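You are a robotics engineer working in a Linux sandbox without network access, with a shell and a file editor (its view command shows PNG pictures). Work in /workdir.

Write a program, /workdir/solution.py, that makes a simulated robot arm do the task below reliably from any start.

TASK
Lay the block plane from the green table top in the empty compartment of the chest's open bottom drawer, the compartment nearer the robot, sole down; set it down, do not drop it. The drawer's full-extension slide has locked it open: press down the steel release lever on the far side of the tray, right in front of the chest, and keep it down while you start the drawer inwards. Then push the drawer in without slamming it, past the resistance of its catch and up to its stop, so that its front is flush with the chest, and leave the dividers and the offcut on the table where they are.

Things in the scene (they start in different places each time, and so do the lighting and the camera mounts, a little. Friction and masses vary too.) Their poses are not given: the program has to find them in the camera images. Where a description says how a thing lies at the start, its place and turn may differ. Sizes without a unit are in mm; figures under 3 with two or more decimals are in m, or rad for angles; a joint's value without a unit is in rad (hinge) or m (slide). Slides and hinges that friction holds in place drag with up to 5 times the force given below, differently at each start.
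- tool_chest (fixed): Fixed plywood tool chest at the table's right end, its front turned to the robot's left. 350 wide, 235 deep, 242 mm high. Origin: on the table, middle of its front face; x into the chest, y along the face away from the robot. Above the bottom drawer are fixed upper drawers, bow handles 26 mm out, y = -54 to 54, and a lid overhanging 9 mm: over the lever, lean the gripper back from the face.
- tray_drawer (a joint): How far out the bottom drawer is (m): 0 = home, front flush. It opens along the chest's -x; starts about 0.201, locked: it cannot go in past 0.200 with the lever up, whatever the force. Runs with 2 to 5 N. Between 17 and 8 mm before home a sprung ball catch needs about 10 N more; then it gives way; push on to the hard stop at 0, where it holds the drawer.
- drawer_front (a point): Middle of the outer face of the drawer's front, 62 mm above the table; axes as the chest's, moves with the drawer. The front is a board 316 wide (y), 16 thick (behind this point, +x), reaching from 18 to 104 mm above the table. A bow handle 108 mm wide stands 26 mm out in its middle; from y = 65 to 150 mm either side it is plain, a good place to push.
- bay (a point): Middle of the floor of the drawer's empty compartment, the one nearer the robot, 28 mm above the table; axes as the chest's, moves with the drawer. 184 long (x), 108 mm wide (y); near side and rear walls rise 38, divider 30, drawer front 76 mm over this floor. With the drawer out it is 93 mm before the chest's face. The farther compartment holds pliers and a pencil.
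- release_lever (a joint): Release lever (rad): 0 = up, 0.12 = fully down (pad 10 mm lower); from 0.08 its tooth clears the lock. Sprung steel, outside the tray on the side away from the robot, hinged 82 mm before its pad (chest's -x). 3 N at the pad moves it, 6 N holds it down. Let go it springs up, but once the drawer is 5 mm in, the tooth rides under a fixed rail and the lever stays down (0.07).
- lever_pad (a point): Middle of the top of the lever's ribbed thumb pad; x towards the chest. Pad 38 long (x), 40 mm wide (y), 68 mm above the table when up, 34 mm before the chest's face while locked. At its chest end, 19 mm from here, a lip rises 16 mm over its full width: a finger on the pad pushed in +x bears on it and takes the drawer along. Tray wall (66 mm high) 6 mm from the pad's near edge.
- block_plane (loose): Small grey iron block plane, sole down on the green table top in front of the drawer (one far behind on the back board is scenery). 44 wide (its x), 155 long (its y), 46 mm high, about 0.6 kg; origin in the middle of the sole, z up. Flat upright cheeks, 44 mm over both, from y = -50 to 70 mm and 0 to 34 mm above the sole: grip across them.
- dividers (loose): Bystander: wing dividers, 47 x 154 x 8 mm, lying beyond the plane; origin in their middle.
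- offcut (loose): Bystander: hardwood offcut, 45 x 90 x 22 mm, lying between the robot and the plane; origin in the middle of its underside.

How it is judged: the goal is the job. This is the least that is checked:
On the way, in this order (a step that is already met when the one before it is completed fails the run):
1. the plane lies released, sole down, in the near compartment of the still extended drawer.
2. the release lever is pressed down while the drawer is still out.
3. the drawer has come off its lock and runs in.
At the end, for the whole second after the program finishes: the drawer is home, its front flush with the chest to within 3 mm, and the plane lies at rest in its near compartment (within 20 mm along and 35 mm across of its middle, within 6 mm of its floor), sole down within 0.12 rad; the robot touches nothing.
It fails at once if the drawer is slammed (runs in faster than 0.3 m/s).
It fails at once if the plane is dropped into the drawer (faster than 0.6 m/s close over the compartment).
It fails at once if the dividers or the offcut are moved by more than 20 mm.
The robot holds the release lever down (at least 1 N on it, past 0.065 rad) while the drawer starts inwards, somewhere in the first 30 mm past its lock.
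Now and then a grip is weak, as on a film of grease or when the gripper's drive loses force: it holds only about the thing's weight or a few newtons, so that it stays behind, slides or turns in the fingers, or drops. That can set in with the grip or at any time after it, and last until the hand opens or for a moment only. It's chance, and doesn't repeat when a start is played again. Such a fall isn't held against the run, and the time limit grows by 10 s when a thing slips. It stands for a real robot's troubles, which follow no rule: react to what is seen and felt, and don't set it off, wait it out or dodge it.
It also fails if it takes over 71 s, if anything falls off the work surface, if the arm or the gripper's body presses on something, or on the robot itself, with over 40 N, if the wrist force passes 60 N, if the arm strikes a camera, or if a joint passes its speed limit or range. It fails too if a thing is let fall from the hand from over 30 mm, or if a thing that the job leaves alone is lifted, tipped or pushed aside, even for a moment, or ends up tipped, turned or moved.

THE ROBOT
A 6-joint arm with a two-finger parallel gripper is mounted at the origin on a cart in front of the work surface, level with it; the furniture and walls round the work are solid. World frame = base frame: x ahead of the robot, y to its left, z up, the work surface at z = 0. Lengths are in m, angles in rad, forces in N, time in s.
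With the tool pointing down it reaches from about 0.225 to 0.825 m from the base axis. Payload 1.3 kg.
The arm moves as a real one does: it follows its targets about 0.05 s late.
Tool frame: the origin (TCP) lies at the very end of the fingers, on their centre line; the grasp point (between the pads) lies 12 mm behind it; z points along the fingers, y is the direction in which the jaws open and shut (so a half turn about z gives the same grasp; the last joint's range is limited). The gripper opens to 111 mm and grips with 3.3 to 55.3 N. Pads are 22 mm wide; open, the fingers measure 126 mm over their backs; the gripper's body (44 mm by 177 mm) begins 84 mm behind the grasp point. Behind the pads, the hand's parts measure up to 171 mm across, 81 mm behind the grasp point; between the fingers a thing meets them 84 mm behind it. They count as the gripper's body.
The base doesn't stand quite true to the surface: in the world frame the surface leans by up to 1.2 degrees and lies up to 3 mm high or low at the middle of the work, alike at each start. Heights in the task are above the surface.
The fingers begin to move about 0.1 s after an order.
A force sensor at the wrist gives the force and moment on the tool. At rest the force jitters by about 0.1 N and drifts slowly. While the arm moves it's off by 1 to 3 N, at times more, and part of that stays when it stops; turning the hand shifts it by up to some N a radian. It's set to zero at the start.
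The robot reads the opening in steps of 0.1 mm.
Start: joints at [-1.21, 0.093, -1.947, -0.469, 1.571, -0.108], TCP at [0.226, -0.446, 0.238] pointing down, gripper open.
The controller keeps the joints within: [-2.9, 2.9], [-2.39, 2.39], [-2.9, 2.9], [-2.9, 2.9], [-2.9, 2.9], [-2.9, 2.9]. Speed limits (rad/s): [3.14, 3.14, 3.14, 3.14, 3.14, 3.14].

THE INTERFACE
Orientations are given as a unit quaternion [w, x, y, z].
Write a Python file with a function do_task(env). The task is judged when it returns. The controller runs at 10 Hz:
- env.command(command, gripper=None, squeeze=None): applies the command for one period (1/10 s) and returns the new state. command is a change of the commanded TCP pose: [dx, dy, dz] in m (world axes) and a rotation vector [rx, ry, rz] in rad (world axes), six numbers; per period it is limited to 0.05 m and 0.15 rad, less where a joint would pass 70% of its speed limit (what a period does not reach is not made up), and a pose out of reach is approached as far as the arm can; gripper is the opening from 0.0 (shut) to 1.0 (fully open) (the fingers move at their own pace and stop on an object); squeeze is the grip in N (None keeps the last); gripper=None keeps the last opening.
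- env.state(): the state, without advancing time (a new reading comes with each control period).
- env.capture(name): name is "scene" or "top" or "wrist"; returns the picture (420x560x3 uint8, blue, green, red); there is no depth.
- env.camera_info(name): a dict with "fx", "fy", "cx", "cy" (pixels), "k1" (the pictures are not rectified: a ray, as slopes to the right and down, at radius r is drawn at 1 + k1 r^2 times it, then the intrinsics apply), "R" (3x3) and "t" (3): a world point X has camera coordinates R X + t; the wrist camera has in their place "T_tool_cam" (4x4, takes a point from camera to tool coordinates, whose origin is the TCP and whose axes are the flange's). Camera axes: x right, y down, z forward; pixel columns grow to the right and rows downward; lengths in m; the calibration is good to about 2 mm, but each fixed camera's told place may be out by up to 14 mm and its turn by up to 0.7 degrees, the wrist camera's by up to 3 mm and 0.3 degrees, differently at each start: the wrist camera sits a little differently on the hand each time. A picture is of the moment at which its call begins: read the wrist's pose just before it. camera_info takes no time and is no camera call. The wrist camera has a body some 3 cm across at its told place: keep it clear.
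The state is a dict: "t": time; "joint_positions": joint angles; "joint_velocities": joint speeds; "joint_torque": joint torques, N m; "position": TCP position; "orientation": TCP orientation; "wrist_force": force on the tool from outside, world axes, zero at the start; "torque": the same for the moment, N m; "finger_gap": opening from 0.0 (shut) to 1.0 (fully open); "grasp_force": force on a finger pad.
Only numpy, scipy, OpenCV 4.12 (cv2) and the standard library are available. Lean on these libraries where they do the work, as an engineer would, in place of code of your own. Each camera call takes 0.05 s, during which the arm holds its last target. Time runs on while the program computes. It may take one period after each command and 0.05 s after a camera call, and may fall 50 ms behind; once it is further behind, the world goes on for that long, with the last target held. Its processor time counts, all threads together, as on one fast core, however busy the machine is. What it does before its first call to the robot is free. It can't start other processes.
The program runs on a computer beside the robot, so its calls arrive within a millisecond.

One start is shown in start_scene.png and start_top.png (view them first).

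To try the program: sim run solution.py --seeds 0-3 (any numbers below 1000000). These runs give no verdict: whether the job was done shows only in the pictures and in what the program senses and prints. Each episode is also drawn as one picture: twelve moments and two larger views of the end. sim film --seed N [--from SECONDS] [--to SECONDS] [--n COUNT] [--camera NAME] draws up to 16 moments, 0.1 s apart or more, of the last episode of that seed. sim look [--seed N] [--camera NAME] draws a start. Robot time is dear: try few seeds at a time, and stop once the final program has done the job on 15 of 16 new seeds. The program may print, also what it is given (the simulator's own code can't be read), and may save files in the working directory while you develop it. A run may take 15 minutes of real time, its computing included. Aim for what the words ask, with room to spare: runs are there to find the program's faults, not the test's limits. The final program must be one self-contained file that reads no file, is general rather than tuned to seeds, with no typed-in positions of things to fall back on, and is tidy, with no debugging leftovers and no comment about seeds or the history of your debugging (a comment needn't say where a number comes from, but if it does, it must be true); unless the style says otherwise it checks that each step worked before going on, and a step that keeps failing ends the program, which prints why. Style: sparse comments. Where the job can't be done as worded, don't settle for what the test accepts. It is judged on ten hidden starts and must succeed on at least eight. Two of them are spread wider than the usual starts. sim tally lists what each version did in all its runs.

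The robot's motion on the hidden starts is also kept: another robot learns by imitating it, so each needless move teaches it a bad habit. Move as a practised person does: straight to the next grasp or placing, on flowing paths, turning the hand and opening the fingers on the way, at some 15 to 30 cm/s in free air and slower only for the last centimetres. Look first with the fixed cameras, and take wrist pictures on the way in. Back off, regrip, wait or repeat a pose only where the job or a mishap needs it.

View /workdir/start_scene.png

View /workdir/start_top.png

```bash
cd /workdir; ls -la; sim --help; sim run --help; sim look --help; nproc; python3 -c "import cv2,scipy;print(cv2.__version__,scipy.__version__)"
```

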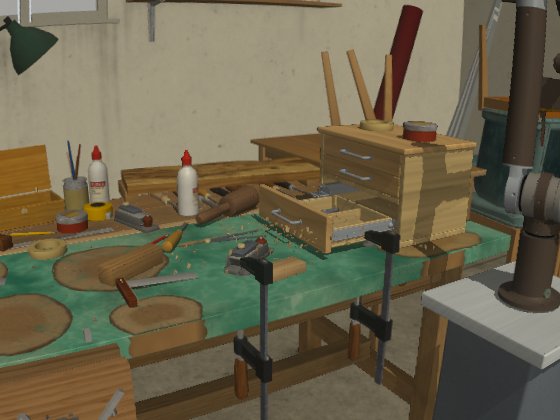

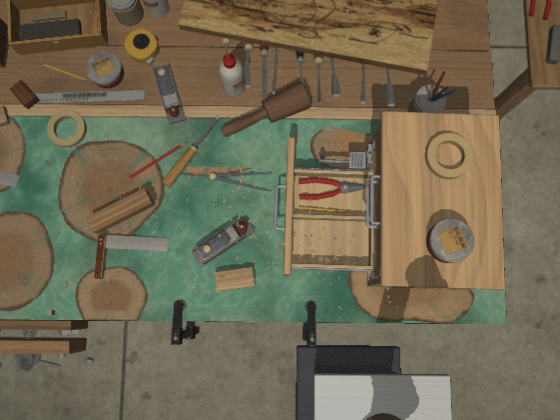

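```text
total 640
drwxr-xr-x  3 agent agent   4096 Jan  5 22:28 .
drwxr-xr-x 23 root  root    4096 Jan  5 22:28 ..
drwxr-xr-x  2 agent agent   4096 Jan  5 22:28 pics
-rw-r--r--  1 agent agent 296445 Jan  1  1970 start_scene.png
-rw-r--r--  1 agent agent 340234 Jan  1  1970 start_top.png
usage: sim [-h] {run,look,film,tally} ...

positional arguments:
  {run,look,film,tally}

options:
  -h, --help            show this help message and exit
usage: sim run [-h] [--seeds SEEDS] [--film] program

positional arguments:
  program

options:
  -h, --help     show this help message and exit
  --seeds SEEDS
  --film
usage: sim look [-h] [--seed SEED] [--camera CAMERA]

options:
  -h, --help       show this help message and exit
  --seed SEED
  --camera CAMERA
4
4.12.0 1.16.1
```

```bash
cd /workdir; mkdir -p d; cat > probe0.py <<'E'
import cv2, numpy as np, pickle, os, time
def do_task(env):
    s=env.state()
    D={'s':s}
    for n in ('scene','top','wrist'):
        D[n]=env.capture(n); D[n+'_i']=env.camera_info(n)
    f='d/p0_%d.pkl'%(time.time_ns()%10**12)
    pickle.dump(D,open(f,'wb'))
    print(f)
    np.set_printoptions(precision=4,suppress=True)
    print(s)
    for n in ('scene','top','wrist'): print(n,D[n+'_i'])
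E
sim run probe0.py --seeds 0-1; sim look --seed 2 --camera top; ls pics d
```

```text
seed 0: ran (1.45 s)
  peaks (forces smoothed over 0.04 s; joint_speed as a share of its limit): {'wrist_N': 1.83, 'joint_speed': 0.02}
  printed:
    d/p0_130220853974.pkl
    {'t': 0.0, 'joint_positions': array([-1.2054,  0.104 , -1.9538, -0.4594,  1.5764, -0.1077]), 'joint_velocities': array([ 0.0045, -0.0401,  0.0497, -0.0664,  0.0014, -0.0008]), 'joint_torque': array([ -0.0486, -10.5757,   8.0547,  -1.8865,  -0.0155,   0.0247]), 'position': array([ 0.2274, -0.4405,  0.2284]), 'orientation': array([-0.0106,  0.853 , -0.5217, -0.0092]), 'wrist_force': array([0., 0., 0.]), 'torque': array([-0.    , -0.0004,  0.0002]), 'grasp_force': 0.0, 'finger_gap': 1.0001079913606912}
    scene {'fx': 558.2360473727205, 'fy': 558.2360473727205, 'cx': 282.4276156525953, 'cy': 210.74716117493873, 'k1': -0.23281582087897687, 'R': array([[-0.5568, -0.8299, -0.0342],
           [-0.2129,  0.1824, -0.9599],
           [ 0.8029, -0.5272, -0.2783]]), 't': array([0.4537, 0.1217, 1.0568])}
    top {'fx': 569.7568516492055, 'fy': 569.7568516492055, 'cx': 282.0108579527584, 'cy': 206.7330439622272, 'k1': -0.014808517040871228, 'R': array([[-0.0031, -1.    ,  0.0042],
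           [-0.9864,  0.0024, -0.1644],
           [ 0.1644, -0.0046, -0.9864]]), 't': array([0.2618, 0.5265, 1.3029])}
    wrist {'fx': 334.9618667220903, 'fy': 334.9618667220903, 'cx': 281.8058690463287, 'cy': 207.69654388512723, 'k1': -0.06105495326827731, 'T_tool_cam': array([[ 0.0005, -0.9681, -0.2507,  0.0708],
           [ 1.    ,  0.0003,  0.0006, -0.002 ],
           [-0.0005, -0.2507,  0.9681, -0.1654],
           [ 0.    ,  0.    ,  0.    ,  1.    ]])}
seed 1: ran (1.45 s)
  peaks (forces smoothed over 0.04 s; joint_speed as a share of its limit): {'wrist_N': 1.83, 'joint_speed': 0.02}
  printed:
    d/p0_130236336235.pkl
    {'t': 0.0, 'joint_positions': array([-1.2054,  0.104 , -1.9539, -0.4595,  1.5764, -0.1076]), 'joint_velocities': array([ 0.0026, -0.0387,  0.0501, -0.0654,  0.0066,  0.0016]), 'joint_torque': array([ -0.0352, -10.6566,   8.0853,  -1.8773,   0.0526,   0.0575]), 'position': array([ 0.2274, -0.4405,  0.2284]), 'orientation': array([-0.0106,  0.853 , -0.5217, -0.0092]), 'wrist_force': array([0., 0., 0.]), 'torque': array([0.0046, 0.0031, 0.0017]), 'grasp_force': 0.0, 'finger_gap': 1.0001079913606912}
    scene {'fx': 558.2360473727205, 'fy': 558.2360473727205, 'cx': 282.4276156525953, 'cy': 210.74716117493873, 'k1': -0.23281582087897687, 'R': array([[-0.5303, -0.8477, -0.0131],
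           [-0.2265,  0.1566, -0.9614],
           [ 0.817 , -0.5068, -0.275 ]]), 't': array([0.504 , 0.1348, 1.0379])}
    top {'fx': 569.7568516492055, 'fy': 569.7568516492055, 'cx': 282.0108579527584, 'cy': 206.7330439622272, 'k1': -0.014808517040871228, 'R': array([[-0.0189, -0.9998,  0.0014],
           [-0.9899,  0.0185, -0.1408],
           [ 0.1408, -0.004 , -0.99  ]]), 't': array([0.2625, 0.4797, 1.3055])}
    wrist {'fx': 334.9618667220903, 'fy': 334.9618667220903, 'cx': 281.8058690463287, 'cy': 207.69654388512723, 'k1': -0.06105495326827731, 'T_tool_cam': array([[ 0.0005, -0.9681, -0.2507,  0.0708],
           [ 1.    ,  0.0003,  0.0006, -0.002 ],
           [-0.0005, -0.2507,  0.9681, -0.1654],
           [ 0.    ,  0.    ,  0.    ,  1.    ]])}
2 run
picture: /workdir/pics/look_1.png
d:
p0_130220853974.pkl
p0_130236336235.pkl

pics:
look_1.png
```

```bash
cd /workdir; mv d/p0_130220853974.pkl d/s0.pkl; mv d/p0_130236336235.pkl d/s1.pkl; for s in $(seq 2 25); do f=$(sim look --seed $s --camera top | awk '{print $2}'); mv $f d/top_$s.png; done; python3 -c "
import cv2,pickle,numpy as np
ims=[cv2.imread('d/top_%d.png'%s) for s in range(2,14)]
print(ims[0].shape)
cv2.imwrite('m.png',np.vstack([np.hstack(ims[i:i+3]) for i in range(0,12,3)]))
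r=[]
for s in (0,1):
  D=pickle.load(open('d/s%d.pkl'%s,'rb')); r.append(np.hstack([D[n] for n in ('scene','top','wrist')]))
cv2.imwrite('m2.png',np.vstack(r))
cv2.imwrite('m3.png',cv2.resize(D['top'][60:340,150:530],None,fx=4,fy=4,interpolation=cv2.INTER_CUBIC))
"
```

View /workdir/m.png

View /workdir/m2.png

View /workdir/m3.png

```text
(420, 560, 3)
```

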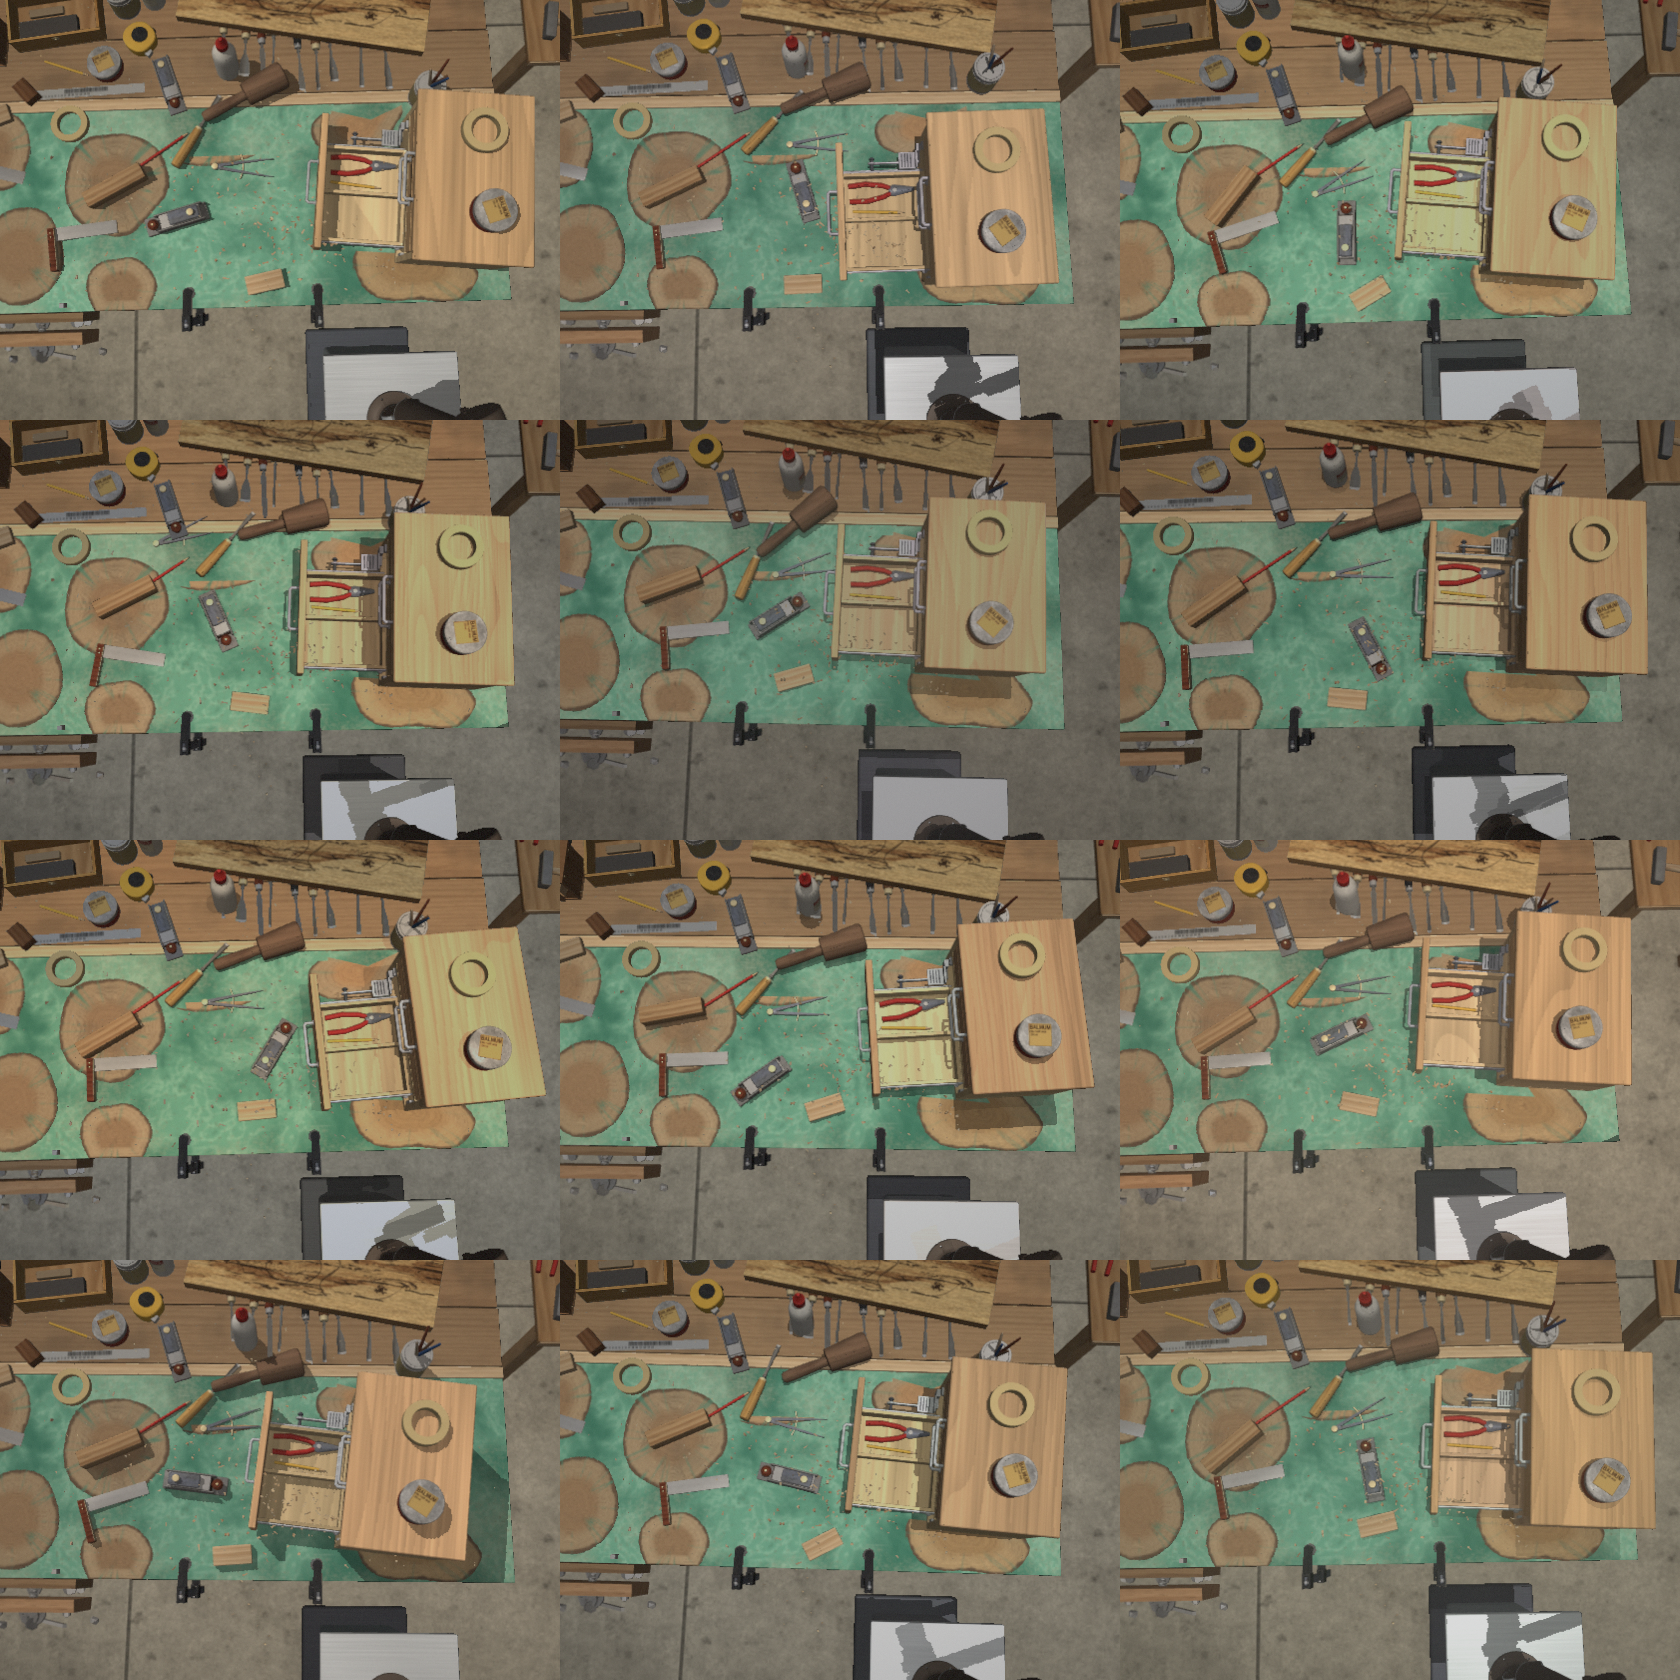

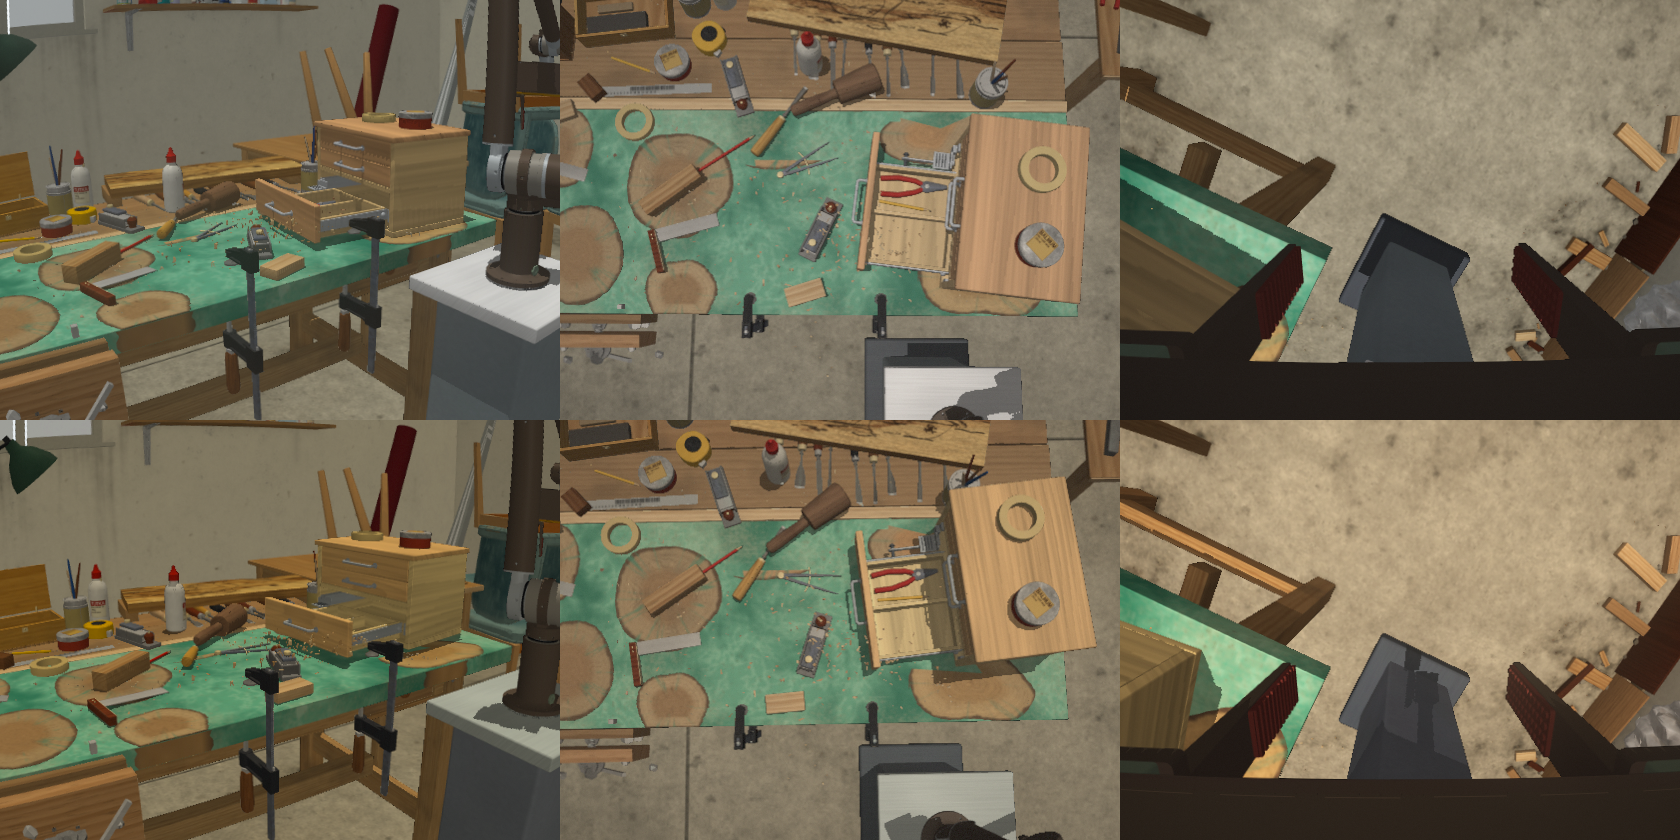

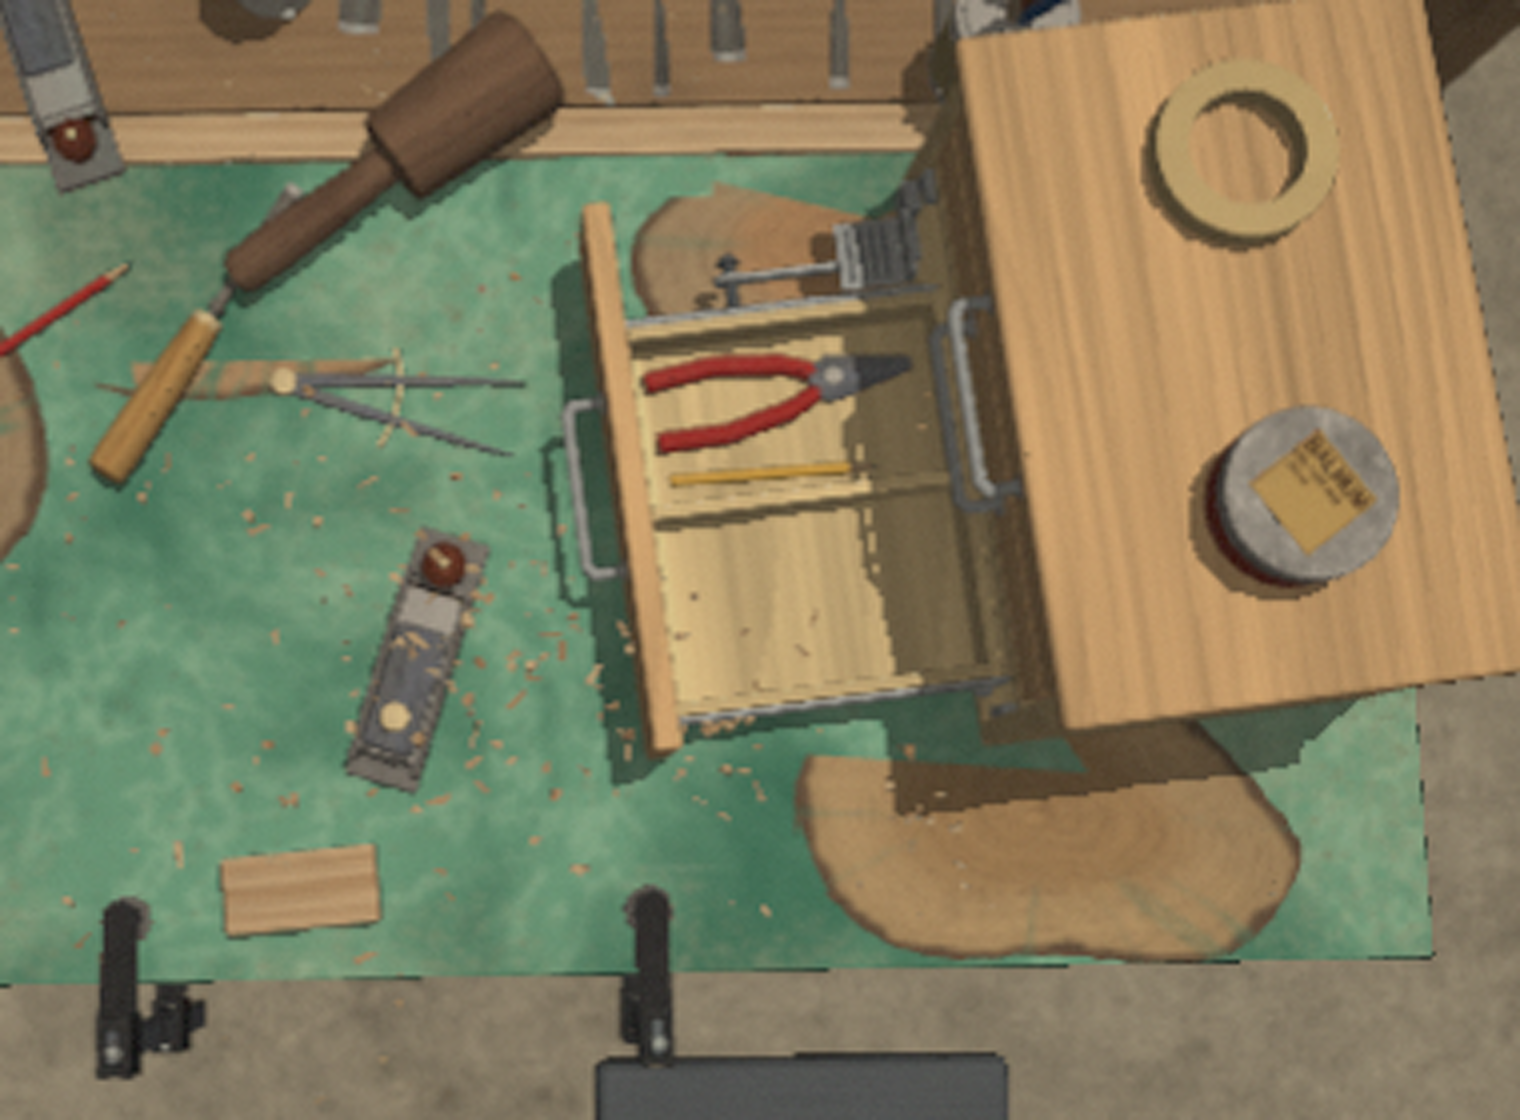

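```bash
cd /workdir; cat > u.py <<'E'
import numpy as np, cv2, pickle
from scipy.spatial.transform import Rotation as Rot
np.set_printoptions(precision=4,suppress=True,linewidth=170)
class Cam:
    def __init__(s,i,st=None):
        s.K=np.array([[i['fx'],0,i['cx']],[0,i['fy'],i['cy']],[0,0,1]]); s.d=np.array([i['k1'],0,0,0])
        if 'R' in i: s.R=np.array(i['R']); s.t=np.array(i['t'])
        else:
            T=np.array(i['T_tool_cam']); Rt=Rot.from_quat(st['orientation'],scalar_first=True).as_matrix()
            s.R=(Rt@T[:3,:3]).T; s.t=-s.R@(st['position']+Rt@T[:3,3])
        s.c=-s.R.T@s.t
    def proj(s,X):
        q=np.asarray(X)@s.R.T+s.t; u=q[...,:2]/q[...,2:]; u=u*(1+s.d[0]*(u*u).sum(-1,keepdims=True))
        return u*[s.K[0,0],s.K[1,1]]+s.K[:2,2]
    def ray(s,p):
        u=cv2.undistortPoints(np.array([[p]],float),s.K,s.d)[0,0]; return s.R.T@np.r_[u,1]
    def back(s,p,z):
        r=s.ray(p); return s.c+r*(z-s.c[2])/r[2]
E
python3 -c "
from u import *
D=pickle.load(open('d/s0.pkl','rb')); c=Cam(D['top_i']); print(c.c)
print(c.back((317,133),.104),c.back((301,269),.104),c.back((271,208),.03),c.back((254,245),.04),c.back((382,161),.068),c.back((411,114),.242),c.back((395,288),.242),c.back((322,300),.05),c.back((190,300),.05))
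print(Cam(D['scene_i']).c)
"
```

```text
[0.306  0.2665 1.3707]
[0.6892 0.1794 0.104 ] [0.3772 0.219  0.104 ] [0.5264 0.2865 0.03  ] [0.4371 0.3261 0.04  ] [0.6316 0.0249 0.068 ] [ 0.6879 -0.0062  0.242 ] [0.3317 0.0397 0.242 ] [0.3094 0.1695 0.05  ] [0.3103 0.4715 0.05  ]
[-0.5699  0.9114  0.4264]
```

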